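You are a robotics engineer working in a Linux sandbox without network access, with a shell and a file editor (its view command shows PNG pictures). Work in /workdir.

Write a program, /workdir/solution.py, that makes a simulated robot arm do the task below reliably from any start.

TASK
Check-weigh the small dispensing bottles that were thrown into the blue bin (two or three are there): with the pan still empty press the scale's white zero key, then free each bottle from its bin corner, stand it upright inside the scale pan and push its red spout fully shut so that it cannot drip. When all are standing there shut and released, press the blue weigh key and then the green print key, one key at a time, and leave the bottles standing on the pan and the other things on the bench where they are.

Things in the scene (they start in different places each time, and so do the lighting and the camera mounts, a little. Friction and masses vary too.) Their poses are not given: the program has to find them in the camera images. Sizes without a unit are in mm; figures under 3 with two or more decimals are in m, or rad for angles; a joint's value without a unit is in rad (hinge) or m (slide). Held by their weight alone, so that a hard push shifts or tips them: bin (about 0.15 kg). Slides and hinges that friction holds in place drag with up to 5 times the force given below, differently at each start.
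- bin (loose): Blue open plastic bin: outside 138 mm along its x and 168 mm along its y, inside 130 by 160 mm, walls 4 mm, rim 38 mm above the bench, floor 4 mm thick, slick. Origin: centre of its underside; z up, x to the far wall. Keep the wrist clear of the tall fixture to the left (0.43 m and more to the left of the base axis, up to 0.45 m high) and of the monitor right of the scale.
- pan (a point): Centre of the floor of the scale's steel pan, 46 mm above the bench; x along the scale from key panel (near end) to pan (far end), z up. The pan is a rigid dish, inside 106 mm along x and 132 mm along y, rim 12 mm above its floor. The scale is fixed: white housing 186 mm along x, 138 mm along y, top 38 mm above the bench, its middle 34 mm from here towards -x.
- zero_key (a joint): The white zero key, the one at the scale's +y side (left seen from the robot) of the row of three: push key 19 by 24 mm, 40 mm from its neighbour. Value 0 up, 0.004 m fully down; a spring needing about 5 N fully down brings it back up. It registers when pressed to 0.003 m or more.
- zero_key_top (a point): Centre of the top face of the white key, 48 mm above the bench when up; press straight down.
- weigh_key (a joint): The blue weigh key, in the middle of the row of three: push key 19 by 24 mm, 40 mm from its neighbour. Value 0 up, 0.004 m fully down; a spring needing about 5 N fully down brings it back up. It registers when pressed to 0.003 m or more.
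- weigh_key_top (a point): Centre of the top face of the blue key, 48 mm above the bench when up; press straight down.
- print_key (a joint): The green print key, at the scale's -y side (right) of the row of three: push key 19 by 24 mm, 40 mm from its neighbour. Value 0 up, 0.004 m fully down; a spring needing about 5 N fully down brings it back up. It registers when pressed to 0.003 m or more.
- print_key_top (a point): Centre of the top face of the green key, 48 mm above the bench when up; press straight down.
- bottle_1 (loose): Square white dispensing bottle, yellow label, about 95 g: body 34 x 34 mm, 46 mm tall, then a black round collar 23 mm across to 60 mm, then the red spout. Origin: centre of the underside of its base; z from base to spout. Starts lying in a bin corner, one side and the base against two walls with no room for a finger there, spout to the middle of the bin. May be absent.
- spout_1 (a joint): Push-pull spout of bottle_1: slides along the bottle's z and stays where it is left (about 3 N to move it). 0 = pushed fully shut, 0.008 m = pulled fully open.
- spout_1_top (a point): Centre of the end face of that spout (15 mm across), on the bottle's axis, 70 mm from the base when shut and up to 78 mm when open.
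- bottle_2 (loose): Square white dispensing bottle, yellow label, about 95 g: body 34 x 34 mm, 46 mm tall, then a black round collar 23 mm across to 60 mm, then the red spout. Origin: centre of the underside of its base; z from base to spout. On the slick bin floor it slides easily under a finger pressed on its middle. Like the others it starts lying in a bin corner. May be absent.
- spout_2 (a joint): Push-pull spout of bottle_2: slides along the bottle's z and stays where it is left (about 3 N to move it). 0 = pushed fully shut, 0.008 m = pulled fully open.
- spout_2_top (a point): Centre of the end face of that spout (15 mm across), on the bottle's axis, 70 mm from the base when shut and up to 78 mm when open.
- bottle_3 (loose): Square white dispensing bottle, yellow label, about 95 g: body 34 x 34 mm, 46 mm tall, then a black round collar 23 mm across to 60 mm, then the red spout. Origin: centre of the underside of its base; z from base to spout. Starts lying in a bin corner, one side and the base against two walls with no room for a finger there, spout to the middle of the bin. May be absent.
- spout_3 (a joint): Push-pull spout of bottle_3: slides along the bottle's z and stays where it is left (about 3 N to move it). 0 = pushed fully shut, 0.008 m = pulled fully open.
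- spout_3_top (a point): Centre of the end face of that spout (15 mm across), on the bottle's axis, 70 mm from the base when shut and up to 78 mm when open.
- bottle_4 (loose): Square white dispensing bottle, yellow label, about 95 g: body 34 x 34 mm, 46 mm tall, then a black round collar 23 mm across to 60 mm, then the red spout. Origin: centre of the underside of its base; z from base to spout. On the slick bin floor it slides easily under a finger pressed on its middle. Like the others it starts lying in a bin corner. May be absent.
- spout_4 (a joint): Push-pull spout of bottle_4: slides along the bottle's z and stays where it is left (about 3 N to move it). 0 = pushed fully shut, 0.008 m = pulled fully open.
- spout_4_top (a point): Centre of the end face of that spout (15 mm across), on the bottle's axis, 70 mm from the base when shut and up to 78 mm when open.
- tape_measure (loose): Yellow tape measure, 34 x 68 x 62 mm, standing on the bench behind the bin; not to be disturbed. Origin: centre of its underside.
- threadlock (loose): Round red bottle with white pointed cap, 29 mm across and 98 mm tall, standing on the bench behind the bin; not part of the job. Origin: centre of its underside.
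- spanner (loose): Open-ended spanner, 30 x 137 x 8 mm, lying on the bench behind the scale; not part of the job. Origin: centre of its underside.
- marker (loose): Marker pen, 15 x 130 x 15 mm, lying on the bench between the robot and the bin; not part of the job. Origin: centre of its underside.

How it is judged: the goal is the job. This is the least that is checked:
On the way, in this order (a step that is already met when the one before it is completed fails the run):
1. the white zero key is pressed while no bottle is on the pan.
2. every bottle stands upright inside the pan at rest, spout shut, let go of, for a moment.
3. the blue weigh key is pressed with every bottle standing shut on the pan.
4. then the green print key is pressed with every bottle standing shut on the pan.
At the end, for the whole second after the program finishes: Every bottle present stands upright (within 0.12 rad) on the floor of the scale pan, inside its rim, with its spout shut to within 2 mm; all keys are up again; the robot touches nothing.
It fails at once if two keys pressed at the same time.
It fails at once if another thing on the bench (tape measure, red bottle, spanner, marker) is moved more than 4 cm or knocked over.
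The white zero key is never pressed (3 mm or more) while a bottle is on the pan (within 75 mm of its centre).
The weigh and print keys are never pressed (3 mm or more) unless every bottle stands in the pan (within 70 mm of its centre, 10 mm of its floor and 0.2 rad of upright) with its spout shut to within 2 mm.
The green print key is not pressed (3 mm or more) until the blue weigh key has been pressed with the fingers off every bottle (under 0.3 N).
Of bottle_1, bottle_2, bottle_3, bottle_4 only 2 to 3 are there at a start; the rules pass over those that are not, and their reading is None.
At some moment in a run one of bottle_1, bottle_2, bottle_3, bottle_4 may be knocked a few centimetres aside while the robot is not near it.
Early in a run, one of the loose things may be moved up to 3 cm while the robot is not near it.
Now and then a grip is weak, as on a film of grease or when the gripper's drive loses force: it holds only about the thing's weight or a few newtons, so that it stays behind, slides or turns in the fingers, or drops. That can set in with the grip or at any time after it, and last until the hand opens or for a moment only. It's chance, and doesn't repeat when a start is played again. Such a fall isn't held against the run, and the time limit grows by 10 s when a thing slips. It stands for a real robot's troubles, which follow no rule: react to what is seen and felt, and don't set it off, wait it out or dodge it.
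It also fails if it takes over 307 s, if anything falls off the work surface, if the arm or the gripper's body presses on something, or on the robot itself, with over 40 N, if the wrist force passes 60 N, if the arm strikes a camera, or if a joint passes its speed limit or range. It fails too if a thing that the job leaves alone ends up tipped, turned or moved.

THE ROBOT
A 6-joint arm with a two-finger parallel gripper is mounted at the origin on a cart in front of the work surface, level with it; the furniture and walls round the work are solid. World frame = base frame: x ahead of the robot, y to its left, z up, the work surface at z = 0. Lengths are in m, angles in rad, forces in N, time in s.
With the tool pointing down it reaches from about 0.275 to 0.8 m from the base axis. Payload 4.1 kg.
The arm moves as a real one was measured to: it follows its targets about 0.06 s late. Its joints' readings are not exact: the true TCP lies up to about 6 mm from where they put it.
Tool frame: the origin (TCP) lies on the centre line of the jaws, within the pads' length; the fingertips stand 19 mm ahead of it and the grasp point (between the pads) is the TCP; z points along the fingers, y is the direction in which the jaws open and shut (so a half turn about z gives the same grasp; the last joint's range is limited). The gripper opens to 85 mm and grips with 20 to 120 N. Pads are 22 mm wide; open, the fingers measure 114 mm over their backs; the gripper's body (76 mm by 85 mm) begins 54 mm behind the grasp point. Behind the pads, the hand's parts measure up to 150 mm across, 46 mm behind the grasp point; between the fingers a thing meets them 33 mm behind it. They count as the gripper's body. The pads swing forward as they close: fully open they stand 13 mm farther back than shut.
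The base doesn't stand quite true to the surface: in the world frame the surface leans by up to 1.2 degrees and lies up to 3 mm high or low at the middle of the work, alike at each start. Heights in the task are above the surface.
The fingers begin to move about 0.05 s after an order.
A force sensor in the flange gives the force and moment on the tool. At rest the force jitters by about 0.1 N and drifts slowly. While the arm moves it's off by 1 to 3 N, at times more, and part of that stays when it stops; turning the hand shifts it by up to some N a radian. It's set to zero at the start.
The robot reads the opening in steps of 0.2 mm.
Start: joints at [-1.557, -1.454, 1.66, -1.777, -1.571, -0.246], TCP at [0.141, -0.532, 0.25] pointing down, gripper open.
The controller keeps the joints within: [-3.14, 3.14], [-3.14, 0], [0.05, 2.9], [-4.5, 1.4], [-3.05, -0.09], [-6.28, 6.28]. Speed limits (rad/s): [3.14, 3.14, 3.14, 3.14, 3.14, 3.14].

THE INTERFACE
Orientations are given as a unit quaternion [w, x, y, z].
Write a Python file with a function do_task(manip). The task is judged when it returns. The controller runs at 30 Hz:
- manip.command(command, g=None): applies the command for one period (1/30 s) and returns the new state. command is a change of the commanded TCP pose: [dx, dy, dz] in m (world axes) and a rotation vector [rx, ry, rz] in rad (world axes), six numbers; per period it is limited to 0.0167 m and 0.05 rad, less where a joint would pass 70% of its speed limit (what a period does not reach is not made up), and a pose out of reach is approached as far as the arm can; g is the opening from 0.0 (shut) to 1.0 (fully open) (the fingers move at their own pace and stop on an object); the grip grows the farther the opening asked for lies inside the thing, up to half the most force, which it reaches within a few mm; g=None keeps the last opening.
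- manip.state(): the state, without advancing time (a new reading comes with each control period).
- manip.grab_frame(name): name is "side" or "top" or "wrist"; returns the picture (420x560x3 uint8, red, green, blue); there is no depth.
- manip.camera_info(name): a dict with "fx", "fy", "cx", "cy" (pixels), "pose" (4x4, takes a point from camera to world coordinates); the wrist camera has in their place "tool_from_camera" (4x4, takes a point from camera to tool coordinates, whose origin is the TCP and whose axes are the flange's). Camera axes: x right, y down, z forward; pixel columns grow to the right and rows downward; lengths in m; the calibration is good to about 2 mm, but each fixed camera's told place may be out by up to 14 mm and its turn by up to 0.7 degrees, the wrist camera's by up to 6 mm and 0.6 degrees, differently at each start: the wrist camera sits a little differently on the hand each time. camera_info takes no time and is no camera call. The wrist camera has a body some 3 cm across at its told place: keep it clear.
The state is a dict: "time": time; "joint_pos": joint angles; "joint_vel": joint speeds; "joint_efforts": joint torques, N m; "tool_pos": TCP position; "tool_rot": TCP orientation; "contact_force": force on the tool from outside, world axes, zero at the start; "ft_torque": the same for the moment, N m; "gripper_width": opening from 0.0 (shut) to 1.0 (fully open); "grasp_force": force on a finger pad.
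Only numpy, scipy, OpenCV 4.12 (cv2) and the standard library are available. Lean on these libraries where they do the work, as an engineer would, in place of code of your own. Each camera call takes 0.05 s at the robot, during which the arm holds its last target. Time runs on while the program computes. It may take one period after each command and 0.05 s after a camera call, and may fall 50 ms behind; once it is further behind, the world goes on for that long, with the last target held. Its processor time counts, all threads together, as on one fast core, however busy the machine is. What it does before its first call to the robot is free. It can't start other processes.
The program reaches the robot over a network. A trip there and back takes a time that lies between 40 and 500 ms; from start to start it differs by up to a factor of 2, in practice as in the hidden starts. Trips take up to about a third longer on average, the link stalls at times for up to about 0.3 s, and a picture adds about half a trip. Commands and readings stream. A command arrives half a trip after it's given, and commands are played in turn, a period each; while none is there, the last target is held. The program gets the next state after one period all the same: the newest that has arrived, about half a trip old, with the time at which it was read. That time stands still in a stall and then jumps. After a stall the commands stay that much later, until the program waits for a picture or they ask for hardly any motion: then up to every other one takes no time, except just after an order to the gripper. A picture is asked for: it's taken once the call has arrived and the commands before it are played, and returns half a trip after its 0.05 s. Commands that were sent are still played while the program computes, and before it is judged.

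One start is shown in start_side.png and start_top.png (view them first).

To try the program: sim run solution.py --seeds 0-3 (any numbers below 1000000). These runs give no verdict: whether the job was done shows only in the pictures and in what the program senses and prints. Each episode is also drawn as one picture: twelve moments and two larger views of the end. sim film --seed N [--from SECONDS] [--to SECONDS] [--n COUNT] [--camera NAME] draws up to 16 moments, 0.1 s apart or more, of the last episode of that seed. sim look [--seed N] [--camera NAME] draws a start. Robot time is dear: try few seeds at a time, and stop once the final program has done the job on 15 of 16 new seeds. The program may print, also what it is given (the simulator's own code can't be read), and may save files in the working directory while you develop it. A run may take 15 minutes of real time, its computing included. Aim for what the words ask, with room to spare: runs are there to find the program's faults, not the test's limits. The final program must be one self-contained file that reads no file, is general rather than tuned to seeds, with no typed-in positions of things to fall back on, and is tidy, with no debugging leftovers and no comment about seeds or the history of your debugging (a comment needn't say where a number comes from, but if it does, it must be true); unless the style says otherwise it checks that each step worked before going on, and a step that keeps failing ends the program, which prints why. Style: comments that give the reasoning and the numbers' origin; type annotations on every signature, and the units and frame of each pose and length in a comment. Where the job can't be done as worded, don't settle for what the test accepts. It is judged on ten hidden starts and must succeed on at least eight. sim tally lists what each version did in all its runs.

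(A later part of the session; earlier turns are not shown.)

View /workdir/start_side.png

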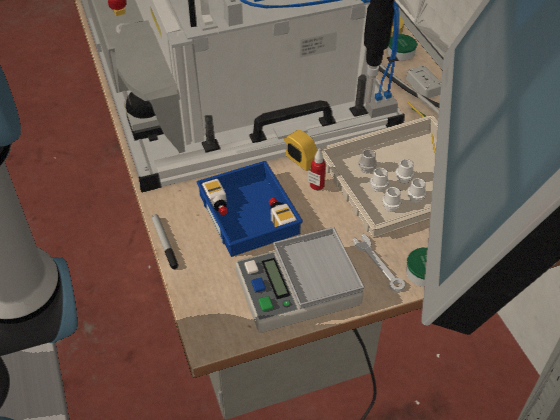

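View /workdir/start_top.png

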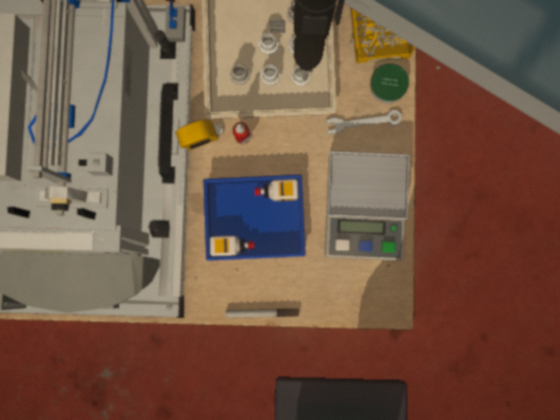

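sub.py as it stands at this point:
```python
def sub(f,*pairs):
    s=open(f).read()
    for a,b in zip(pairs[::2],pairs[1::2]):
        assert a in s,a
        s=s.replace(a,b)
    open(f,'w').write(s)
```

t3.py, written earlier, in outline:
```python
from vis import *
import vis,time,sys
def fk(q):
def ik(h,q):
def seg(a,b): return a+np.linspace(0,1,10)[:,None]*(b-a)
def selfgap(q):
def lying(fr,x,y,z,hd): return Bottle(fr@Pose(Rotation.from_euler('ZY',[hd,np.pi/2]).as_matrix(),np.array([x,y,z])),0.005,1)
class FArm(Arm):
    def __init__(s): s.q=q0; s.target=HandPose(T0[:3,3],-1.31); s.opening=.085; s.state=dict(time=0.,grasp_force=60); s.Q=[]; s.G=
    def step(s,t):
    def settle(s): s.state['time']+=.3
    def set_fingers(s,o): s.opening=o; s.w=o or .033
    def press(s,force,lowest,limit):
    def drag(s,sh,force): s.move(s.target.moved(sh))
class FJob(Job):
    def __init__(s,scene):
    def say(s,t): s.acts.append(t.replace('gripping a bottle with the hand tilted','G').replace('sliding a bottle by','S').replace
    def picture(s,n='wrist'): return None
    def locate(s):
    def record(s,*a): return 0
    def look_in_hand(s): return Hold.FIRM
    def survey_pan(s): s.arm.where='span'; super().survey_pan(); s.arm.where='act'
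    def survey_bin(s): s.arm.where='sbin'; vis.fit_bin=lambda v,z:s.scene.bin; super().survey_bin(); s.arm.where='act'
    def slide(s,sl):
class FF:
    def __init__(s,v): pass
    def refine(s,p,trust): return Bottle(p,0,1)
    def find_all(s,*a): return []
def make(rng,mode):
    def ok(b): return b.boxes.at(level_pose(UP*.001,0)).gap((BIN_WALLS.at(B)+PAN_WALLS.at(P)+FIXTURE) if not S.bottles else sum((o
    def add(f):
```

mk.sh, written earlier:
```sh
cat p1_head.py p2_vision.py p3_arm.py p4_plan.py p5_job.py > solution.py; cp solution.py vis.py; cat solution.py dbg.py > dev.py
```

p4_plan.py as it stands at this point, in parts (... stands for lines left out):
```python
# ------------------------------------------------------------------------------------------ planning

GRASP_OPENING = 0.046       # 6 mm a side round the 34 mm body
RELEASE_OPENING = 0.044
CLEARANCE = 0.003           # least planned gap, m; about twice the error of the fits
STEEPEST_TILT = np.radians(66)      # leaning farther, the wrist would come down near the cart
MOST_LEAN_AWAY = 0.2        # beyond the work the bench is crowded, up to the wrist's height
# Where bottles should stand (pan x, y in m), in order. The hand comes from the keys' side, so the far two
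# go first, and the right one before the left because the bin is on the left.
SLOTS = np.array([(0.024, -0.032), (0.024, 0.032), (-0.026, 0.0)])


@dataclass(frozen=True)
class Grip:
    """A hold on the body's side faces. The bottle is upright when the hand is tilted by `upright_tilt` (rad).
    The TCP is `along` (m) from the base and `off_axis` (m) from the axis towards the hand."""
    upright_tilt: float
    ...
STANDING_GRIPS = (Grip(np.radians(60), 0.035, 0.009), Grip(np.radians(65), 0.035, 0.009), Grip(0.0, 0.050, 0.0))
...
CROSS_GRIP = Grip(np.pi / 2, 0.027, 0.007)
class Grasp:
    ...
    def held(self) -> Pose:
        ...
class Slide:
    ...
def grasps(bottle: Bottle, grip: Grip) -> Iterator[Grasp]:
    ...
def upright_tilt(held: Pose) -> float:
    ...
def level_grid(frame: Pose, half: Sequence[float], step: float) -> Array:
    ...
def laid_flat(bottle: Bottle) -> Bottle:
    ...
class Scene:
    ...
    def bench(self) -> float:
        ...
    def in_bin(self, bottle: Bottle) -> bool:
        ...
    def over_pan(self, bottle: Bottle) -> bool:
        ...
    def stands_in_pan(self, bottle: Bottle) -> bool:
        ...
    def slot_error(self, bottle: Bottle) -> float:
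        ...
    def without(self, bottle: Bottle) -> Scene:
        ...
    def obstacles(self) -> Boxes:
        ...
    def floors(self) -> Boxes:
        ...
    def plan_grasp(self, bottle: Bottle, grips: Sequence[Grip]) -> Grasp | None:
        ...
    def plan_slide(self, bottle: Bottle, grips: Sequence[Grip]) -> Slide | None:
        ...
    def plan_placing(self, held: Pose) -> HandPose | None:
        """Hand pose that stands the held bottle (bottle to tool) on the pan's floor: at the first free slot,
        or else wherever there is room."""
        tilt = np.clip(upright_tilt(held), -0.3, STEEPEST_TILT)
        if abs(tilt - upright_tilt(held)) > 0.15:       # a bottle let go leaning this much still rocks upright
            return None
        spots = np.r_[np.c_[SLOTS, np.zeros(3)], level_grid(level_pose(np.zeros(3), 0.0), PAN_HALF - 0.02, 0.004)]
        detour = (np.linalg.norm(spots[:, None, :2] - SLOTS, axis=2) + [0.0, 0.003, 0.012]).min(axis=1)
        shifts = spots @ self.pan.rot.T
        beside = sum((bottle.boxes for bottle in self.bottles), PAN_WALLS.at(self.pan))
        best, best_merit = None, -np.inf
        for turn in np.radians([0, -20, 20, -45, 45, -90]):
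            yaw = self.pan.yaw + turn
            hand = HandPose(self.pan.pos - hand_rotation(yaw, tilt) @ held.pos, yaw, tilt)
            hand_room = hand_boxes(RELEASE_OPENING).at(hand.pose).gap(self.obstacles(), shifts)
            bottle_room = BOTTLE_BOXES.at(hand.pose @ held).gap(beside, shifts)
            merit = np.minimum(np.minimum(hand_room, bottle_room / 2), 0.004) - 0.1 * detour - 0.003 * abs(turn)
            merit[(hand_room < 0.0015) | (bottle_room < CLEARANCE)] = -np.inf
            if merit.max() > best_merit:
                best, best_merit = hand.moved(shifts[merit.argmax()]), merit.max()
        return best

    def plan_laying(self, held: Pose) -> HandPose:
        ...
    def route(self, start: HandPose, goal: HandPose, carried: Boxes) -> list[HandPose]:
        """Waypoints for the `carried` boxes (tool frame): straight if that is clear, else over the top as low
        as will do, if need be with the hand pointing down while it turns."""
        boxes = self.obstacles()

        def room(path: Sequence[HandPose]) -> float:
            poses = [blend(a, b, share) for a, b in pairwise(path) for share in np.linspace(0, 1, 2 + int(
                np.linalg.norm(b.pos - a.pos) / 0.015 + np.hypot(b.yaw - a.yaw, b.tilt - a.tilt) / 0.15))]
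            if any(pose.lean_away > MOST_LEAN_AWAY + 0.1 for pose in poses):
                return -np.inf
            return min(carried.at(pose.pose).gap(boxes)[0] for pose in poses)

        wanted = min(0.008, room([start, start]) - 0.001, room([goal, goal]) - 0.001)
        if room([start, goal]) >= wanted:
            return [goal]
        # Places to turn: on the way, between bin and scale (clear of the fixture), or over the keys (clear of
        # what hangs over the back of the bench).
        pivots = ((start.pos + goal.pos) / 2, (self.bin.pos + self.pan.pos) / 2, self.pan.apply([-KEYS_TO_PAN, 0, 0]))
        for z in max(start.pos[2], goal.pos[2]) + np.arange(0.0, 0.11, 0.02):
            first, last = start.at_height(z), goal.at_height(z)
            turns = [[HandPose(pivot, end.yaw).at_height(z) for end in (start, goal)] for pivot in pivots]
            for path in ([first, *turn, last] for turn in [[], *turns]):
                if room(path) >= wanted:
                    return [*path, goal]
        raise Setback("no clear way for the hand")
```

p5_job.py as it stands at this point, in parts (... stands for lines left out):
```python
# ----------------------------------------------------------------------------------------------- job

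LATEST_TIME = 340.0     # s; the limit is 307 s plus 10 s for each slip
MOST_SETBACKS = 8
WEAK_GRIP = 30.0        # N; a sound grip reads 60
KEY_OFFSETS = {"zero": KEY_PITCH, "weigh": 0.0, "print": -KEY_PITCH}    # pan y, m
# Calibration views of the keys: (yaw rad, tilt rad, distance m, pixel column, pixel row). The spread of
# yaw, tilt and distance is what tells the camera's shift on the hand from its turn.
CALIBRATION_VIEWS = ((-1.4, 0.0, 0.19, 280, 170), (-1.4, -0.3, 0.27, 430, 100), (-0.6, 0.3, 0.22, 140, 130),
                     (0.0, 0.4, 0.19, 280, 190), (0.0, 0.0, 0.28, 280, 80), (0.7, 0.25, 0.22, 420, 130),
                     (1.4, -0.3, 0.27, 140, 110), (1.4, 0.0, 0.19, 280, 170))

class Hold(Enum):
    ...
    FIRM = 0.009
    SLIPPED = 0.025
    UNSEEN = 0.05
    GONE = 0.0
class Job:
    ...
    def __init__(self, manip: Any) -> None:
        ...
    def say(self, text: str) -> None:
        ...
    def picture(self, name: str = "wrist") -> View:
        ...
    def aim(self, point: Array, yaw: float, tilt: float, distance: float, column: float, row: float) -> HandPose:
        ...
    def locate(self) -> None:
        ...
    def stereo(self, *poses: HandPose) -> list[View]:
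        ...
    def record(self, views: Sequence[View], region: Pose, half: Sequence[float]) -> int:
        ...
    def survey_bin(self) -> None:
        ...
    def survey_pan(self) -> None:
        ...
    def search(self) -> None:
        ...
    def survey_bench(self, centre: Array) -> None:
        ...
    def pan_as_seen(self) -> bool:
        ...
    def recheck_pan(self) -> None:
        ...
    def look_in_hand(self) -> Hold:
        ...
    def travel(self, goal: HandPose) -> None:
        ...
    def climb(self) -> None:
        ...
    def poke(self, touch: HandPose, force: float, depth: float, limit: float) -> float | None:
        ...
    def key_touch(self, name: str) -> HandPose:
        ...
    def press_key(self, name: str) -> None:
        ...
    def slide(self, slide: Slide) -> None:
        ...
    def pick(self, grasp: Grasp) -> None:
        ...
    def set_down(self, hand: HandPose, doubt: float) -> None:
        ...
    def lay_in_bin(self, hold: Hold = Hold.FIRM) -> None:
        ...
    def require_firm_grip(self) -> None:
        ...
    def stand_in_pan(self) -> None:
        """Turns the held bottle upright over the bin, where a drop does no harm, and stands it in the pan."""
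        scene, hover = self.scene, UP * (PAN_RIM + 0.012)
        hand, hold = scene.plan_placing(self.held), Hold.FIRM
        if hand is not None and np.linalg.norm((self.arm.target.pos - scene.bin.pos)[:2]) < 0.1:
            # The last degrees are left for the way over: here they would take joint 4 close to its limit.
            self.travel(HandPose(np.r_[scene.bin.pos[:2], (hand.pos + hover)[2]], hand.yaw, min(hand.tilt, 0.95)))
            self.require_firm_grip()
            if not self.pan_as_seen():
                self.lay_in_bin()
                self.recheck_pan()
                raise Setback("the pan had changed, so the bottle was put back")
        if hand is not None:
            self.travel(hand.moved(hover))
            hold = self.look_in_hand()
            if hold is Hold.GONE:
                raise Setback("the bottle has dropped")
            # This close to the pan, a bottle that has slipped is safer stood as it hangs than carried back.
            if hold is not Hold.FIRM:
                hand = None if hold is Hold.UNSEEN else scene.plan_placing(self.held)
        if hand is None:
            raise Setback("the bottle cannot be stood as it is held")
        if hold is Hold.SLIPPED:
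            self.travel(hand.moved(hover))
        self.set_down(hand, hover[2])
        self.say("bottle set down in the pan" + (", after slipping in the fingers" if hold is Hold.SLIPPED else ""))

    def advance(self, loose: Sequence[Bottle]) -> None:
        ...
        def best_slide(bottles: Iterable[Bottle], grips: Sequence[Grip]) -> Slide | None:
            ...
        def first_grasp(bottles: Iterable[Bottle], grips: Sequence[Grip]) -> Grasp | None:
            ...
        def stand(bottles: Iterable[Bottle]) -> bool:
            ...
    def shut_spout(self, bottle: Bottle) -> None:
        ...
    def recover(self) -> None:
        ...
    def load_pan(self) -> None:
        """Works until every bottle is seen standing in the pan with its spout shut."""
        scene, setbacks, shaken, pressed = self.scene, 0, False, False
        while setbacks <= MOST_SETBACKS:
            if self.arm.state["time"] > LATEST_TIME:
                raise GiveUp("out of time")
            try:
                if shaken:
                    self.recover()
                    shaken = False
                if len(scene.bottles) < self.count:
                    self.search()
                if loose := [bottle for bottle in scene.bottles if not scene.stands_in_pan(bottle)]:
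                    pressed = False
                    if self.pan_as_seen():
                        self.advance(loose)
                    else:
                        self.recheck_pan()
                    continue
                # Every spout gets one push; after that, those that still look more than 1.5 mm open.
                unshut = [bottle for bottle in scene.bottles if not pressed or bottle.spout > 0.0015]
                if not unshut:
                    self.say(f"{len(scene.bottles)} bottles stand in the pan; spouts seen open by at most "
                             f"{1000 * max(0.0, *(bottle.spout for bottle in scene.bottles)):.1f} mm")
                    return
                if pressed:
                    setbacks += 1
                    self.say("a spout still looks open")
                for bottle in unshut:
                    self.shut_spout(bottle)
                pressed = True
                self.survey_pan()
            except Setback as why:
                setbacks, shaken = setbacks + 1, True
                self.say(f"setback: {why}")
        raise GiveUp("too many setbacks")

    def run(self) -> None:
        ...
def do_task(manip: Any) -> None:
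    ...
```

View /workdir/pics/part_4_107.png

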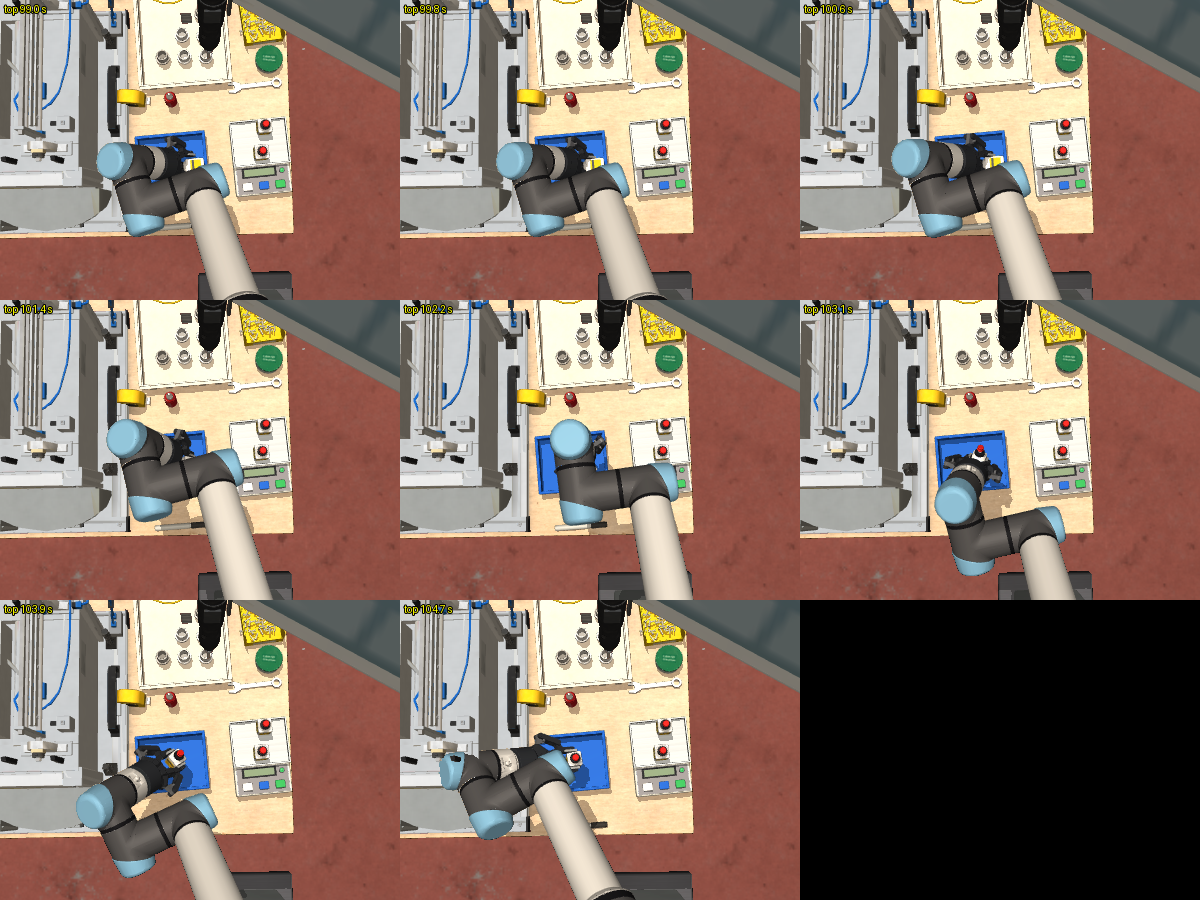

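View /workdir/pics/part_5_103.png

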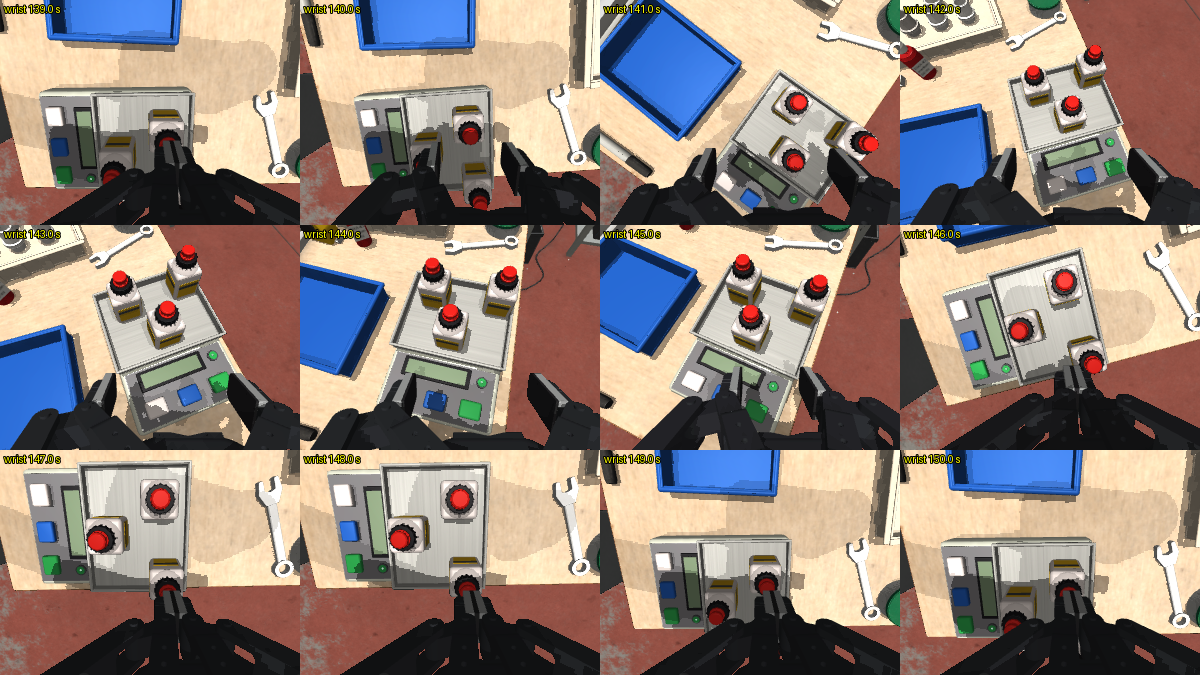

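```bash
cd /workdir && python - <<'E'
from sub import sub
sub('p4_plan.py','''# Where bottles should stand (pan x, y in m), in order. The hand comes from the keys' side, so the far two
# go first, and the right one before the left because the bin is on the left.
SLOTS = np.array([(0.024, -0.032), (0.024, 0.032), (-0.026, 0.0)])
''','''# Where bottles should stand (pan x, y in m), and the price of each in m of detour. The hand comes from the
# keys' side, so the far two go first, the right one before the left because the bin is on the left. The last
# slot hides neither from the camera, but it blocks both near corners and so is only for a third bottle.
SLOTS = np.array([(0.024, -0.032), (0.024, 0.032), (-0.026, -0.036), (-0.026, 0.036), (-0.026, 0.0)])
SLOT_PRICES = np.array([0.0, 0.003, 0.018, 0.021, 0.012])
''','''        spots = np.r_[np.c_[SLOTS, np.zeros(3)], level_grid(level_pose(np.zeros(3), 0.0), PAN_HALF - 0.02, 0.004)]
        detour = (np.linalg.norm(spots[:, None, :2] - SLOTS, axis=2) + [0.0, 0.003, 0.012]).min(axis=1)
''','''        grid = level_grid(level_pose(np.zeros(3), 0.0), PAN_HALF - 0.02, 0.004)
        spots = np.r_[np.pad(SLOTS, ((0, 0), (0, 1))), grid]
        detours = np.linalg.norm(spots[:, None, :2] - SLOTS, axis=2) + SLOT_PRICES
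        detour = (detours if sum(map(self.stands_in_pan, self.bottles)) == 2 else detours[:, :-1]).min(axis=1)
''','''        boxes = self.obstacles()

        def room(path''','''        boxes = self.obstacles()
        if carried.at(goal.pose).gap(FIXTURE + OVERHEAD)[0] < 0.0:
            raise Setback("the hand would have to enter a keep-out zone")

        def room(path''')
sub('p5_job.py','''            # The last degrees are left for the way over: here they would take joint 4 close to its limit.
            self.travel(HandPose(np.r_[scene.bin.pos[:2], (hand.pos + hover)[2]], hand.yaw, min(hand.tilt, 0.95)))
''','''            # Here the wrist has room only on the robot's side, and the last degrees of tilt would take joint 4
            # close to its limit; the rest of the turn is left for the way over.
            self.travel(HandPose(np.r_[scene.bin.pos[:2], (hand.pos + hover)[2]], scene.pan.yaw, min(hand.tilt, 0.95)))
''','''        scene, setbacks, shaken, pressed = self.scene, 0, False, False
''','''        scene, setbacks, shaken, pushes = self.scene, 0, False, 0
''','''                    pressed = False
''','''                    pushes = 0
''','''                # Every spout gets one push; after that, those that still look more than 1.5 mm open.
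                unshut = [bottle for bottle in scene.bottles if not pressed or bottle.spout > 0.0015]
''','''                unshut = [bottle for bottle in scene.bottles if bottle.spout > LOOKS_OPEN[min(pushes, 2)]]
''','''                if pressed:
                    setbacks += 1
                    self.say("a spout still looks open")
''','''                if pushes:
                    setbacks += 1
                    self.say(f"a spout still looks {1000 * max(bottle.spout for bottle in unshut):.1f} mm open")
''','''                pressed = True
''','''                pushes += 1
''','''KEY_OFFSETS =''','''# How open (m) a spout must look to get its first, second and any further push. Two pushes that stop at the
# shut height are better evidence than the camera, which in poor light reads a shut spout about 2 mm open.
LOOKS_OPEN = (-np.inf, 0.0015, 0.0035)
KEY_OFFSETS =''')
E
sh mk.sh
cat > t4.py <<'E'
from t3 import *
import t3
FURN=FIXTURE+OVERHEAD
def pdist(P,B):
    d=np.abs(np.einsum('pnj,njk->pnk',P[:,None]-B.centre,B.axes))-B.half
    return (np.linalg.norm(np.maximum(d,0),axis=2)+np.minimum(d.max(2),0)).min()
def links(q,S):
    F=fk(q); n=F[1][:3,2]; p=[f[:3,3] for f in F]; z5=F[3][:3,2]; z6=F[4][:3,2]
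    L=np.r_[seg(p[1],p[2]),seg(p[2]-.02*n,p[3]+.02*n),seg(p[3]-.02*z5,p[4]+.01*z5),seg(p[4]-.02*z6,p[4]+.1*z6)]
    hand=seg(p[4]+.1*z6,p[4]+.22*z6)
    return pdist(L,FURN)-.042,pdist(L,S.obstacles())-.042,np.linalg.norm(L[:14,None]-hand,axis=2).min()-.042-.075
_step=FArm.step
def step(s,t):
    _step(s,t)
    if s.k%5==0: s.L.append(links(s.q,s.S)+(np.degrees(t.yaw),np.degrees(t.tilt),*t.pos))
FArm.step=step
_sd=FJob.set_down
def sd(s,hand,doubt):
    _sd(s,hand,doubt); S=s.scene
    if S.stands_in_pan(S.bottles[-1]):
        s.acts.append('(%.0f,%.0f y%.0f)'%(*(1e3*S.pan.inverse().apply(S.bottles[-1].middle)[:2]),np.degrees(hand.yaw-S.pan.yaw))); s.n+=1
        if s.n==s.when:
            b=s.rng.choice([b for b in S.bottles if S.stands_in_pan(b)]); O=S.without(b)
            for _ in range(200):
                a=s.rng.uniform(0,6.28); nb=Bottle(level_pose(b.pose.pos+s.rng.uniform(.02,.045)*np.array([np.cos(a),np.sin(a),0]),b.pose.yaw+s.rng.normal(0,.2)) ,.005,1)
                nb=Bottle(level_pose(nb.pose.pos,S.pan.yaw+s.rng.normal(0,.2)),.005,1)
                if nb.boxes.gap(sum((o.boxes for o in O.bottles),PAN_WALLS.at(S.pan)))[0]>0 and S.stands_in_pan(nb):
                    S.bottles[S.bottles.index(b)]=nb; s.acts.append('K(%.0f,%.0f)'%tuple(1e3*S.pan.inverse().apply(nb.middle)[:2])); break
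FJob.set_down=sd
mode,when,N=map(int,sys.argv[1:4]); rng=np.random.default_rng(mode*10+when); Q=[]
for k in range(N):
    S=make(rng,mode); j=FJob(S); j.arm.L=[]; j.arm.S=S; j.n=0; j.when=when; j.rng=rng
    try: j.run()
    except (GiveUp,Setback) as e: j.acts.append('FAIL '+str(e))
    L=np.array(j.arm.L); Q+=j.arm.Q
    print(k,'t=%.0f'%j.arm.state['time'],'furn %.3f obst %.3f hand %.3f self %.3f'%(*L[:,:3].min(0),min(j.arm.G)[0]),L[L[:,0].argmin(),3:],' '.join(a for a in j.acts[2:] if a not in ('P','.','weigh','print','done') and 'stand in' not in a)[:200],flush=True)
print(np.min(Q,0),np.max(Q,0))
E
nproc; for a in "0 1 30" "0 2 30" "1 0 20" "3 0 20"; do python t4.py $a > "d/k${a// /_}.txt" 2>&1 & done; wait; tail -n 40 d/k*.txt
```

```text
4
==> d/k0_1_30.txt <==
  NOROUTE HandPose(pos=array([0.43, 0.21, 0.15]), yaw=np.float64(-0.12098573167532453), tilt=np.float64(0.2)) HandPose(pos=array([0.46, 0.28, 0.15]), yaw=-0.12098573167532453, tilt=0.2)
0 t=17 furn 0.041 obst 0.041 hand 0.036 self 0.124 [-79.86 -16.93   0.6    0.02   0.22] 
1 t=116 furn 0.022 obst 0.022 hand 0.024 self 0.127 [92.32  0.    0.64  0.06  0.15] S 46 G -30 (24,-32 y0) K(-9,-33) S 35 G -30 (24,32 y-20) S 35 G -30 (-26,36 y0)
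2 t=122 furn 0.027 obst 0.027 hand 0.028 self 0.052 [-85.12   0.     0.58   0.29   0.06] S 30 G -30 (24,-32 y0) K(3,-13) S 30 G -25 (-26,36 y0) S 35 G -25 (-32,-44 y0)
3 t=117 furn 0.031 obst 0.031 hand 0.025 self 0.092 [ 84.87 -30.     0.49   0.16   0.03] S 35 G -30 (24,-32 y0) K(23,7) S 30 G -30 (-26,-36 y0) S 35 G -30 (-26,36 y0)
4 t=116 furn 0.016 obst 0.016 hand 0.024 self 0.094 [ 93.01 -30.     0.52   0.18   0.03] S 35 G -30 (24,-32 y0) K(-16,-31) S 46 G -30 (24,32 y-20) S 30 G -30 (-26,36 y0)
5 t=122 furn 0.026 obst 0.026 hand 0.023 self 0.092 [ 99.19 -30.     0.54   0.17   0.03] S 30 G -30 (24,-32 y0) K(3,-3) S 35 G -30 (-28,36 y0) S 30 G -30 (-28,-44 y0)
6 t=123 furn 0.025 obst 0.025 hand 0.024 self 0.117 [ 89.92 -25.     0.5    0.19   0.03] S 35 G -30 (24,-32 y0) K(3,-8) S 46 G -25 (-28,40 y0) S 45 G -30 (-32,-44 y0)
7 t=117 furn 0.017 obst 0.017 hand 0.023 self 0.103 [ 95.61 -30.     0.54   0.18   0.03] S 35 G -30 (24,-32 y0) K(2,-41) S 30 G -30 (24,36 y0) S 30 G -30 (-26,36 y0)
8 t=119 furn 0.026 obst 0.026 hand 0.023 self 0.082 [ 94.44 -30.     0.54   0.16   0.03] S 30 G -30 (24,-32 y0) K(8,-20) S 30 G -30 (16,40 y0) S 30 G -30 (-26,36 y0)
9 t=118 furn 0.014 obst 0.014 hand 0.023 self 0.087 [ 99.27 -30.     0.51   0.18   0.03] S 35 G -30 (24,-32 y0) K(8,-45) S 30 G -30 (24,32 y0) S 45 G -30 (-26,0 y0)
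10 t=118 furn 0.029 obst 0.029 hand 0.028 self 0.056 [ 93.67 -25.     0.57   0.19   0.03] S 35 G -30 (24,-32 y0) K(28,-9) S 30 G -25 (-26,-36 y0) S 35 G -25 (-26,36 y0)
11 t=117 furn 0.022 obst 0.022 hand 0.024 self 0.046 [ 93.   -25.     0.49   0.19   0.03] S 35 G -30 (24,-32 y0) K(23,0) S 46 G -25 (-26,-36 y0) S 30 G -30 (-26,36 y0)
12 t=117 furn 0.018 obst 0.018 hand 0.023 self 0.082 [ 95.9  -30.     0.54   0.17   0.03] S 30 G -30 (24,-32 y0) K(-5,-21) S 35 G -30 (20,36 y-20) S 45 G -30 (-28,36 y0)
13 t=122 furn 0.024 obst 0.024 hand 0.025 self 0.098 [ 86.63 -30.     0.52   0.17   0.03] S 35 G -30 (24,-32 y0) K(9,5) S 50 G -30 (-26,-36 y0) S 35 G -30 (-28,36 y0)
14 t=152 furn 0.014 obst 0.014 hand 0.028 self 0.102 [-79.87   0.     0.5    0.3    0.06] S 30 G -30 (24,-32 y0) K(-8,-12) S 45 G -30 (-28,44 y0) S 65 G 0 (24,-32 y0) G -25 (-26,-36 y0)
15 t=122 furn 0.016 obst 0.016 hand 0.024 self 0.075 [ 91.65 -30.     0.51   0.17   0.03] S 30 G -30 (24,-32 y0) K(2,-6) S 30 G -30 (-28,44 y0) S 30 G -30 (-28,-44 y0)
16 t=136 furn 0.020 obst 0.020 hand -0.003 self 0.083 [-92.43  60.     0.59   0.06   0.08] S 30 G -25 (24,-32 y0) K(-17,-22) S 61 G -30 (-26,36 y0) S 30 G -30 (32,24 y-90)
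17 t=122 furn 0.024 obst 0.024 hand 0.024 self 0.048 [ 96.1  -30.     0.46   0.17   0.03] S 35 G -30 (24,-32 y0) K(5,1) S 32 G -25 (-28,40 y0) S 35 G -30 (-28,-40 y0)
18 t=125 furn 0.019 obst 0.019 hand 0.029 self 0.090 [-84.57   0.     0.56   0.29   0.06] S 35 G -25 (24,-32 y0) K(-2,-32) S 50 G -30 (24,32 y-20) S 35 G -30 (-26,36 y0)
19 t=117 furn 0.026 obst 0.026 hand 0.023 self 0.083 [ 96.42 -30.     0.55   0.17   0.03] S 35 G -30 (24,-32 y0) K(27,6) S 30 G -30 (-26,-36 y0) S 35 G -30 (-26,36 y0)
20 t=125 furn 0.012 obst 0.012 hand -0.004 self 0.113 [ 87.83 -30.     0.52   0.18   0.03] S 35 G -30 (24,-32 y0) K(5,-14) S 32 G -25 (-26,36 y0) S 30 G -30 (32,24 y-90)
21 t=117 furn 0.024 obst 0.024 hand 0.025 self 0.088 [ 83.61 -30.     0.56   0.17   0.03] S 35 G -30 (24,-32 y0) K(34,6) S 46 G -30 (-26,-36 y0) S 30 G -30 (-26,36 y0)
22 t=118 furn 0.031 obst 0.031 hand 0.028 self 0.062 [ 97.52 -25.     0.52   0.19   0.03] S 35 G -30 (24,-32 y0) K(-13,-16) S 30 G -25 (16,36 y-20) S 35 G -25 (-28,40 y0)
23 t=136 furn 0.018 obst 0.018 hand 0.024 self 0.115 [ 91.32 -30.     0.52   0.17   0.03] S 35 G -30 (24,-32 y0) K(-15,-17) S 32 G -30 (-24,40 y0) S 35 G 0 (24,-32 y0) G -30 (-26,-36 y0)
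24 t=131 furn 0.028 obst 0.028 hand 0.029 self 0.081 [ 88.18 -25.     0.5    0.19   0.03] S 35 G -25 (24,-32 y0) K(10,5) S 61 G -30 (-26,-36 y0) S 45 G -30 (-28,40 y0)
25 t=122 furn 0.017 obst 0.017 hand 0.025 self 0.072 [ 87.8  -30.     0.48   0.17   0.03] S 35 G -30 (24,-32 y0) K(12,-6) S 30 G -30 (-28,36 y0) S 35 G -30 (-28,-44 y0)
26 t=118 furn 0.012 obst 0.012 hand 0.024 self 0.102 [ 91.43 -30.     0.49   0.18   0.03] S 35 G -30 (24,-32 y0) K(14,-5) S 50 G -30 (-26,-36 y0) S 30 G -30 (-26,36 y0)
27 t=117 furn 0.013 obst 0.013 hand 0.025 self 0.124 [ 85.83 -30.     0.52   0.18   0.03] S 30 G -30 (24,-32 y0) K(2,-33) S 30 G -30 (12,32 y0) S 30 G -30 (-28,36 y0)
28 t=117 furn 0.027 obst 0.027 hand 0.028 self 0.049 [ 98.45 -25.     0.57   0.19   0.03] S 35 G -30 (24,-32 y0) K(-14,-36) S 30 G -25 (24,32 y-20) S 35 G -25 (-26,36 y0)
29 t=121 furn 0.022 obst 0.022 hand 0.028 self 0.081 [-81.68   0.     0.59   0.29   0.06] S 30 G -30 (24,-32 y0) K(20,-7) S 35 G -30 (-26,-36 y0) S 30 G -25 (-26,36 y0)
[-1.55 -2.17  1.47 -4.46 -2.59 -1.98] [ 0.41 -0.86  2.7  -1.66 -0.89  2.07]

==> d/k0_2_30.txt <==
0 t=117 furn 0.020 obst 0.020 hand 0.023 self 0.067 [ 95.94 -30.     0.52   0.17   0.03] S 35 G -30 (24,-32 y0) S 30 G -30 (24,32 y0) K(7,-4) S 30 G -30 (-28,36 y0)
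1 t=128 furn 0.019 obst 0.019 hand 0.029 self 0.103 [ 88.82 -25.     0.48   0.2    0.03] S 30 G -30 (24,-32 y0) S 30 G -25 (24,32 y0) K(5,-5) S 35 G -25 (-28,40 y0)
2 t=131 furn 0.028 obst 0.028 hand 0.028 self 0.120 [ 89.09 -25.     0.49   0.19   0.03] S 35 G -25 (24,-32 y0) S 50 G -30 (24,32 y0) K(-19,30) S 45 G -30 (-26,-36 y0)
3 t=122 furn 0.033 obst 0.033 hand 0.028 self 0.065 [-81.33   0.     0.56   0.28   0.07] S 30 G -30 (24,-32 y0) S 35 G -30 (24,32 y0) K(7,18) S 30 G -25 (-26,-36 y0)
4 t=117 furn 0.016 obst 0.016 hand 0.023 self 0.117 [ 95.68 -30.     0.52   0.18   0.03] S 35 G -30 (24,-32 y0) S 53 G -30 (24,32 y0) K(2,-2) S 35 G -30 (-28,40 y0)
5 t=117 furn 0.031 obst 0.031 hand 0.029 self 0.120 [ 92.54 -25.     0.54   0.18   0.03] S 35 G -25 (24,-32 y0) S 30 G -30 (24,32 y0) K(24,-10) S 35 G -30 (-26,-0 y0)
6 t=117 furn 0.022 obst 0.022 hand 0.024 self 0.120 [ 89.27 -30.     0.55   0.17   0.03] S 35 G -30 (24,-32 y0) S 30 G -30 (24,32 y0) K(-2,-25) S 30 G -30 (-26,36 y0)
7 t=117 furn 0.030 obst 0.030 hand 0.025 self 0.087 [ 85.07 -30.     0.52   0.16   0.03] S 35 G -30 (24,-32 y0) S 32 G -30 (24,32 y0) K(-2,-34) S 30 G -30 (-26,36 y0)
8 t=117 furn 0.024 obst 0.024 hand 0.023 self 0.072 [ 97.57 -30.     0.54   0.17   0.03] S 53 G -30 (24,-32 y0) S 35 G -30 (24,32 y0) K(-6,-8) S 35 G -30 (-28,44 y0)
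9 t=121 furn 0.014 obst 0.014 hand 0.024 self 0.099 [ 92.39 -30.     0.54   0.18   0.03] S 30 G -30 (24,-32 y0) S 30 G -30 (24,32 y0) K(10,10) S 35 G -30 (-26,-36 y0)
10 t=121 furn 0.020 obst 0.020 hand 0.026 self 0.112 [ 82.31 -30.     0.53   0.17   0.03] S 35 G -30 (24,-32 y0) S 30 G -30 (24,32 y0) K(-3,39) S 35 G -30 (-26,-36 y0)
11 t=124 furn 0.030 obst 0.030 hand 0.029 self 0.113 [-85.92   0.     0.57   0.28   0.06] S 35 G -25 (24,-32 y0) S 49 G -30 (24,32 y0) K(1,21) S 30 G -30 (-26,-36 y0)
12 t=116 furn 0.026 obst 0.026 hand 0.023 self 0.089 [ 98.83 -30.     0.54   0.17   0.03] S 30 G -30 (24,-32 y0) S 35 G -30 (24,32 y0) K(5,-14) S 35 G -30 (-26,36 y0)
13 t=123 furn 0.019 obst 0.019 hand 0.030 self 0.102 [-97.03   0.     0.48   0.29   0.06] S 35 G -30 (24,-32 y0) S 30 G -25 (24,32 y0) K(-8,-13) S 45 G -25 (-28,40 y0)
14 t=121 furn 0.017 obst 0.017 hand 0.025 self 0.098 [ 84.58 -30.     0.53   0.17   0.03] S 30 G -30 (24,-32 y0) S 30 G -30 (24,32 y0) K(-8,30) S 35 G -30 (-26,-36 y0)
15 t=130 furn 0.018 obst 0.018 hand 0.029 self 0.122 [-87.82   0.     0.57   0.29   0.07] S 35 G -25 (24,-32 y0) S 30 G -30 (24,32 y0) K(-4,-19) S 35 G -30 (-26,36 y0)
  NOROUTE HandPose(pos=array([0.43, 0.21, 0.15]), yaw=np.float64(-0.1597609749756836), tilt=np.float64(0.2)) HandPose(pos=array([0.46, 0.28, 0.15]), yaw=-0.1597609749756836, tilt=0.2)
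16 t=16 furn 0.071 obst 0.071 hand 0.036 self 0.095 [-80.13 -17.12   0.56   0.02   0.22] 
17 t=117 furn 0.013 obst 0.013 hand 0.023 self 0.108 [ 95.68 -30.     0.56   0.18   0.03] S 30 G -30 (24,-32 y0) S 34 G -25 (24,32 y0) K(2,-34) S 35 G -30 (-26,36 y0)
18 t=116 furn 0.028 obst 0.028 hand 0.023 self 0.071 [ 94.64 -30.     0.52   0.16   0.03] S 35 G -30 (24,-32 y0) S 61 G -30 (24,32 y0) K(24,5) S 30 G -30 (-26,0 y0)
19 t=123 furn 0.015 obst 0.015 hand 0.025 self 0.102 [ 84.98 -30.     0.51   0.18   0.03] S 35 G -30 (24,-32 y0) S 50 G -30 (24,32 y0) K(-8,6) S 30 G -30 (-28,-40 y20)
20 t=129 furn 0.019 obst 0.019 hand 0.029 self 0.118 [ 87.31 -25.     0.53   0.2    0.03] S 35 G -30 (24,-32 y0) S 30 G -25 (24,32 y0) K(11,12) S 30 G -25 (-26,-36 y0)
21 t=117 furn 0.011 obst 0.011 hand 0.025 self 0.084 [ 90.57 -30.     0.47   0.18   0.03] S 30 G -30 (24,-32 y0) S 61 G -30 (24,32 y0) K(-11,-10) S 35 G -30 (-32,44 y0)
22 t=131 furn 0.020 obst 0.020 hand 0.030 self 0.091 [-96.37   0.     0.49   0.29   0.07] S 50 G -25 (24,-32 y0) S 46 G -30 (24,32 y0) K(5,9) S 45 G -30 (-28,-36 y0)
23 t=124 furn 0.023 obst 0.023 hand 0.025 self 0.080 [ 85.47 -30.     0.47   0.17   0.03] S 35 G -30 (24,-32 y0) S 30 G -30 (24,32 y0) K(-11,19) S 35 G -30 (-28,-40 y0)
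24 t=133 furn 0.030 obst 0.030 hand 0.028 self 0.107 [-97.49   0.     0.5    0.28   0.06] S 35 G -25 (24,-32 y0) S 30 G -30 (24,32 y0) K(-11,7) S 30 G -30 (-24,-36 y45)
25 t=128 furn 0.019 obst 0.019 hand 0.029 self 0.076 [ 90.32 -25.     0.52   0.2    0.03] S 30 G -30 (24,-32 y0) S 30 G -25 (24,32 y0) K(-3,-6) S 30 G -25 (-32,40 y0)
26 t=133 furn 0.020 obst 0.020 hand 0.028 self 0.099 [-97.1    0.     0.47   0.29   0.06] S 35 G -25 (24,-32 y0) S 30 G -30 (24,32 y0) K(-16,22) S 30 G -30 (-26,-36 y0)
27 t=116 furn 0.022 obst 0.022 hand 0.025 self 0.073 [ 82.01 -30.     0.55   0.17   0.03] S 30 G -30 (24,-32 y0) S 34 G -30 (24,32 y0) K(5,-40) S 35 G -30 (-28,0 y0)
28 t=117 furn 0.016 obst 0.016 hand 0.023 self 0.119 [ 98.36 -30.     0.48   0.18   0.03] S 35 G -30 (24,-32 y0) S 32 G -25 (24,32 y0) K(30,9) S 35 G -30 (-26,0 y0)
29 t=122 furn 0.030 obst 0.030 hand 0.024 self 0.075 [ 92.28 -30.     0.57   0.16   0.03] S 35 G -30 (24,-32 y0) S 32 G -30 (24,32 y0) K(-6,17) S 35 G -30 (-28,-40 y0)
[-1.55 -2.12  1.5  -4.36 -2.09 -1.93] [ 0.41 -0.88  2.65 -1.67 -0.54  2.01]

==> d/k1_0_20.txt <==
0 t=123 furn 0.047 obst 0.047 hand 0.027 self 0.074 [-84.25   0.     0.6    0.27   0.06] S 29 G -30 (24,-32 y0) S 46 G -30 (24,32 y0) S 30 G -30 (-26,0 y0)
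1 t=138 furn 0.020 obst 0.020 hand 0.029 self 0.071 [-89.56   0.     0.48   0.29   0.06] S 30 G -30 (24,-32 y0) S 30 G 0 G -30 (24,32 y0) S 30 G -25 (-26,-0 y0)
2 t=115 furn 0.012 obst 0.012 hand 0.025 self 0.104 [ 87.67 -30.     0.52   0.18   0.03] S 11 G -25 (24,-32 y0) S 30 G -30 (24,32 y0) S 35 G -30 (-26,0 y0)
3 t=112 furn 0.030 obst 0.030 hand 0.023 self 0.082 [105.67 -25.     0.53   0.19   0.03] G -25 (24,-32 y0) S 35 G -30 (24,32 y0) S 35 G -30 (-26,0 y0)
4 t=130 furn 0.028 obst 0.028 hand 0.029 self 0.115 [89.89  0.    0.64  0.05  0.16] S 40 G -30 (24,-32 y0) S 21 G 0 G -30 (24,32 y0) S 35 G -25 (-26,0 y0)
5 t=114 furn 0.026 obst 0.026 hand 0.027 self 0.109 [ 82.31 -25.     0.48   0.19   0.03] G -30 (24,-32 y0) S 30 G -30 (24,32 y0) S 35 G -25 (-26,0 y0)
6 t=110 furn 0.024 obst 0.024 hand 0.024 self 0.091 [ 93.32 -30.     0.51   0.17   0.03] G -30 (24,-32 y0) S 30 G -30 (24,32 y0) S 30 G -30 (-26,0 y0)
7 t=128 furn 0.025 obst 0.025 hand 0.026 self 0.102 [-94.76   0.     0.49   0.29   0.07] S 16 G -30 (24,-32 y0) S 46 G -30 (24,32 y0) S 35 G -30 (-26,-0 y0)
8 t=121 furn 0.021 obst 0.021 hand 0.028 self 0.080 [-97.3    0.     0.44   0.29   0.06] S 21 G -30 (24,-32 y0) S 35 G -30 (24,32 y0) S 30 G -25 (-26,-0 y0)
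9 t=127 furn 0.024 obst 0.024 hand 0.029 self 0.114 [ 93.24 -25.     0.53   0.19   0.03] S 32 G -30 (24,-32 y0) S 30 G -25 (24,32 y0) S 35 G -25 (-26,0 y0)
10 t=130 furn 0.019 obst 0.019 hand 0.024 self 0.116 [ 91.43 -30.     0.51   0.17   0.03] S 30 G -30 (24,-32 y0) S 32 S 35 G -30 (24,32 y0) G 0 G -30 (-26,0 y0)
11 t=115 furn 0.020 obst 0.020 hand 0.026 self 0.090 [ 80.32 -30.     0.49   0.17   0.03] S 35 G -30 (24,-32 y0) S 34 G -30 (24,32 y0) S 30 G -30 (-26,0 y0)
12 t=119 furn 0.026 obst 0.026 hand 0.025 self 0.071 [110.41 -25.     0.46   0.2    0.03] S 76 G -30 (24,-32 y0) S 60 G -25 (24,32 y0) S 30 G -30 (-26,0 y0)
13 t=126 furn 0.029 obst 0.029 hand 0.028 self 0.116 [ 82.85 -25.     0.48   0.19   0.03] S 11 G -25 (24,-32 y0) S 30 G -25 (24,32 y0) S 30 G -30 (-26,0 y0)
14 t=125 furn 0.022 obst 0.022 hand 0.028 self 0.079 [ 99.17 -25.     0.53   0.2    0.03] S 22 G -30 (24,-32 y0) S 30 G -25 (24,32 y0) S 55 G -25 (-26,-0 y0)
15 t=111 furn 0.027 obst 0.027 hand 0.026 self 0.076 [ 81.24 -30.     0.54   0.17   0.03] G -30 (24,-32 y0) S 35 G -30 (24,32 y0) S 30 G -30 (-26,-0 y0)
16 t=110 furn 0.023 obst 0.023 hand 0.025 self 0.088 [ 81.67 -30.     0.46   0.17   0.03] G -30 (24,-32 y0) S 30 G -30 (24,32 y0) S 35 G -30 (-26,0 y0)
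17 t=122 furn 0.028 obst 0.028 hand 0.024 self 0.086 [ 91.14 -30.     0.55   0.16   0.03] G 0 G -30 (24,-32 y0) S 35 G -30 (24,32 y0) S 45 G -30 (-26,0 y0)
18 t=117 furn 0.020 obst 0.020 hand 0.023 self 0.073 [103.78 -30.     0.51   0.18   0.03] S 10 G -30 (24,-32 y0) S 35 G -30 (24,32 y0) S 35 G -30 (-26,0 y0)
19 t=109 furn 0.013 obst 0.013 hand 0.024 self 0.123 [ 88.68 -30.     0.52   0.18   0.03] G -30 (24,-32 y0) S 30 G -30 (24,32 y0) S 30 G -30 (-26,0 y0)
[-1.55 -2.12  1.5  -4.35 -2.09 -2.38] [ 0.43 -0.88  2.66 -1.67 -0.93  3.28]

==> d/k3_0_20.txt <==
0 t=118 furn 0.053 obst 0.053 hand 0.032 self 0.103 [3.79 0.   0.61 0.06 0.1 ] G 0 G 0 G 0 (24,36 y0) S 10 G 0 G -30 (-26,0 y0)
1 t=125 furn 0.050 obst 0.050 hand 0.032 self 0.089 [-17.71  36.74   0.56   0.23   0.1 ] G 0 G 0 G 0 (24,-36 y0) S 10 G 0 G -30 (-26,0 y0)
2 t=119 furn 0.075 obst 0.075 hand 0.034 self 0.086 [93.07  0.    0.59 -0.03  0.16] G 0 G 0 G 0 (24,36 y0) S 10 G -0 G -30 (-26,0 y0)
3 t=119 furn 0.051 obst 0.051 hand 0.034 self 0.076 [1.34 0.   0.49 0.26 0.05] G 0 G 0 G 0 (24,-32 y0) S 10 G 0 G -30 (24,32 y0)
4 t=122 furn 0.047 obst 0.047 hand 0.030 self 0.104 [-3.2   0.    0.62  0.05  0.11] G 0 G 0 G 0 (24,36 y0) S 10 G -0 G -30 (-26,-0 y0)
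5 t=61 furn 0.060 obst 0.060 hand 0.023 self 0.084 [-6.66 11.46  0.48  0.27  0.15] S 40 G -30 (24,32 y0)
6 t=124 furn 0.022 obst 0.022 hand 0.030 self 0.125 [-4.7   0.    0.64  0.05  0.1 ] G 0 G 0 G 0 (24,36 y0) S 10 G -0 G -30 (-26,0 y0)
7 t=122 furn 0.063 obst 0.063 hand 0.034 self 0.095 [94.19  0.    0.6   0.06  0.16] G 0 G 0 G 0 (24,-36 y0) S 10 G -0 G -30 (-26,0 y0)
8 t=101 furn 0.026 obst 0.026 hand 0.025 self 0.126 [92.31  0.    0.64  0.05  0.15] G 0 G 0 G 0 (24,-32 y0) S 35 G -30 (24,32 y0)
9 t=118 furn 0.041 obst 0.041 hand 0.034 self 0.075 [6.33 0.   0.48 0.27 0.05] G 0 G 0 G 0 (24,36 y0) S 15 G 0 G -30 (-26,0 y0)
10 t=88 furn 0.029 obst 0.029 hand 0.035 self 0.123 [88.05  0.    0.64  0.05  0.16] G 0 G -30 (24,-32 y0) G 0 (-26,0 y0)
11 t=94 furn 0.024 obst 0.024 hand 0.024 self 0.119 [ 77.32 -30.     0.6    0.05   0.12] G 0 S 28 G -30 (24,32 y0) G 0 (-26,0 y0)
12 t=118 furn 0.020 obst 0.020 hand 0.026 self 0.097 [ 84.96 -30.     0.46   0.17   0.03] G 0 S 36 G 0 G 0 (24,36 y0) S 35 G -30 (-26,-0 y0)
13 t=119 furn 0.045 obst 0.045 hand 0.030 self 0.071 [-28.07  27.9    0.48   0.24   0.1 ] G 0 G 0 G 0 (24,36 y0) S 10 G 0 G -30 (-26,0 y0)
14 t=56 furn 0.038 obst 0.038 hand 0.036 self 0.118 [91.83  0.    0.63  0.05  0.15] G -30 (24,32 y0)
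15 t=75 furn 0.039 obst 0.039 hand 0.028 self 0.117 [85.56  0.    0.63 -0.03  0.16] S 27 G 0 G -30 (24,32 y0)
16 t=83 furn 0.029 obst 0.029 hand 0.035 self 0.119 [-2.8   0.    0.64  0.05  0.1 ] G 0 G -30 (24,-32 y0) G 0 (24,36 y0)
17 t=117 furn 0.046 obst 0.046 hand 0.029 self 0.056 [-7.38  0.    0.51  0.27  0.06] G 0 G 0 G 0 (24,36 y0) S 11 G 0 G -25 (-26,-0 y0)
18 t=128 furn 0.041 obst 0.041 hand 0.030 self 0.112 [-98.02   0.     0.5    0.27   0.06] G 0 S 29 G 0 G 0 (24,-36 y0) S 35 G -30 (-26,0 y0)
19 t=123 furn 0.023 obst 0.023 hand 0.032 self 0.127 [-87.41   0.     0.64   0.05   0.16] G 0 G 0 G 0 (-26,-36 y0) S 15 G -0 G -30 (24,32 y-20)
[-1.55 -2.13  1.48 -4.41 -2.09 -3.17] [ 0.42 -0.88  2.65 -1.67 -0.95  2.63]
```

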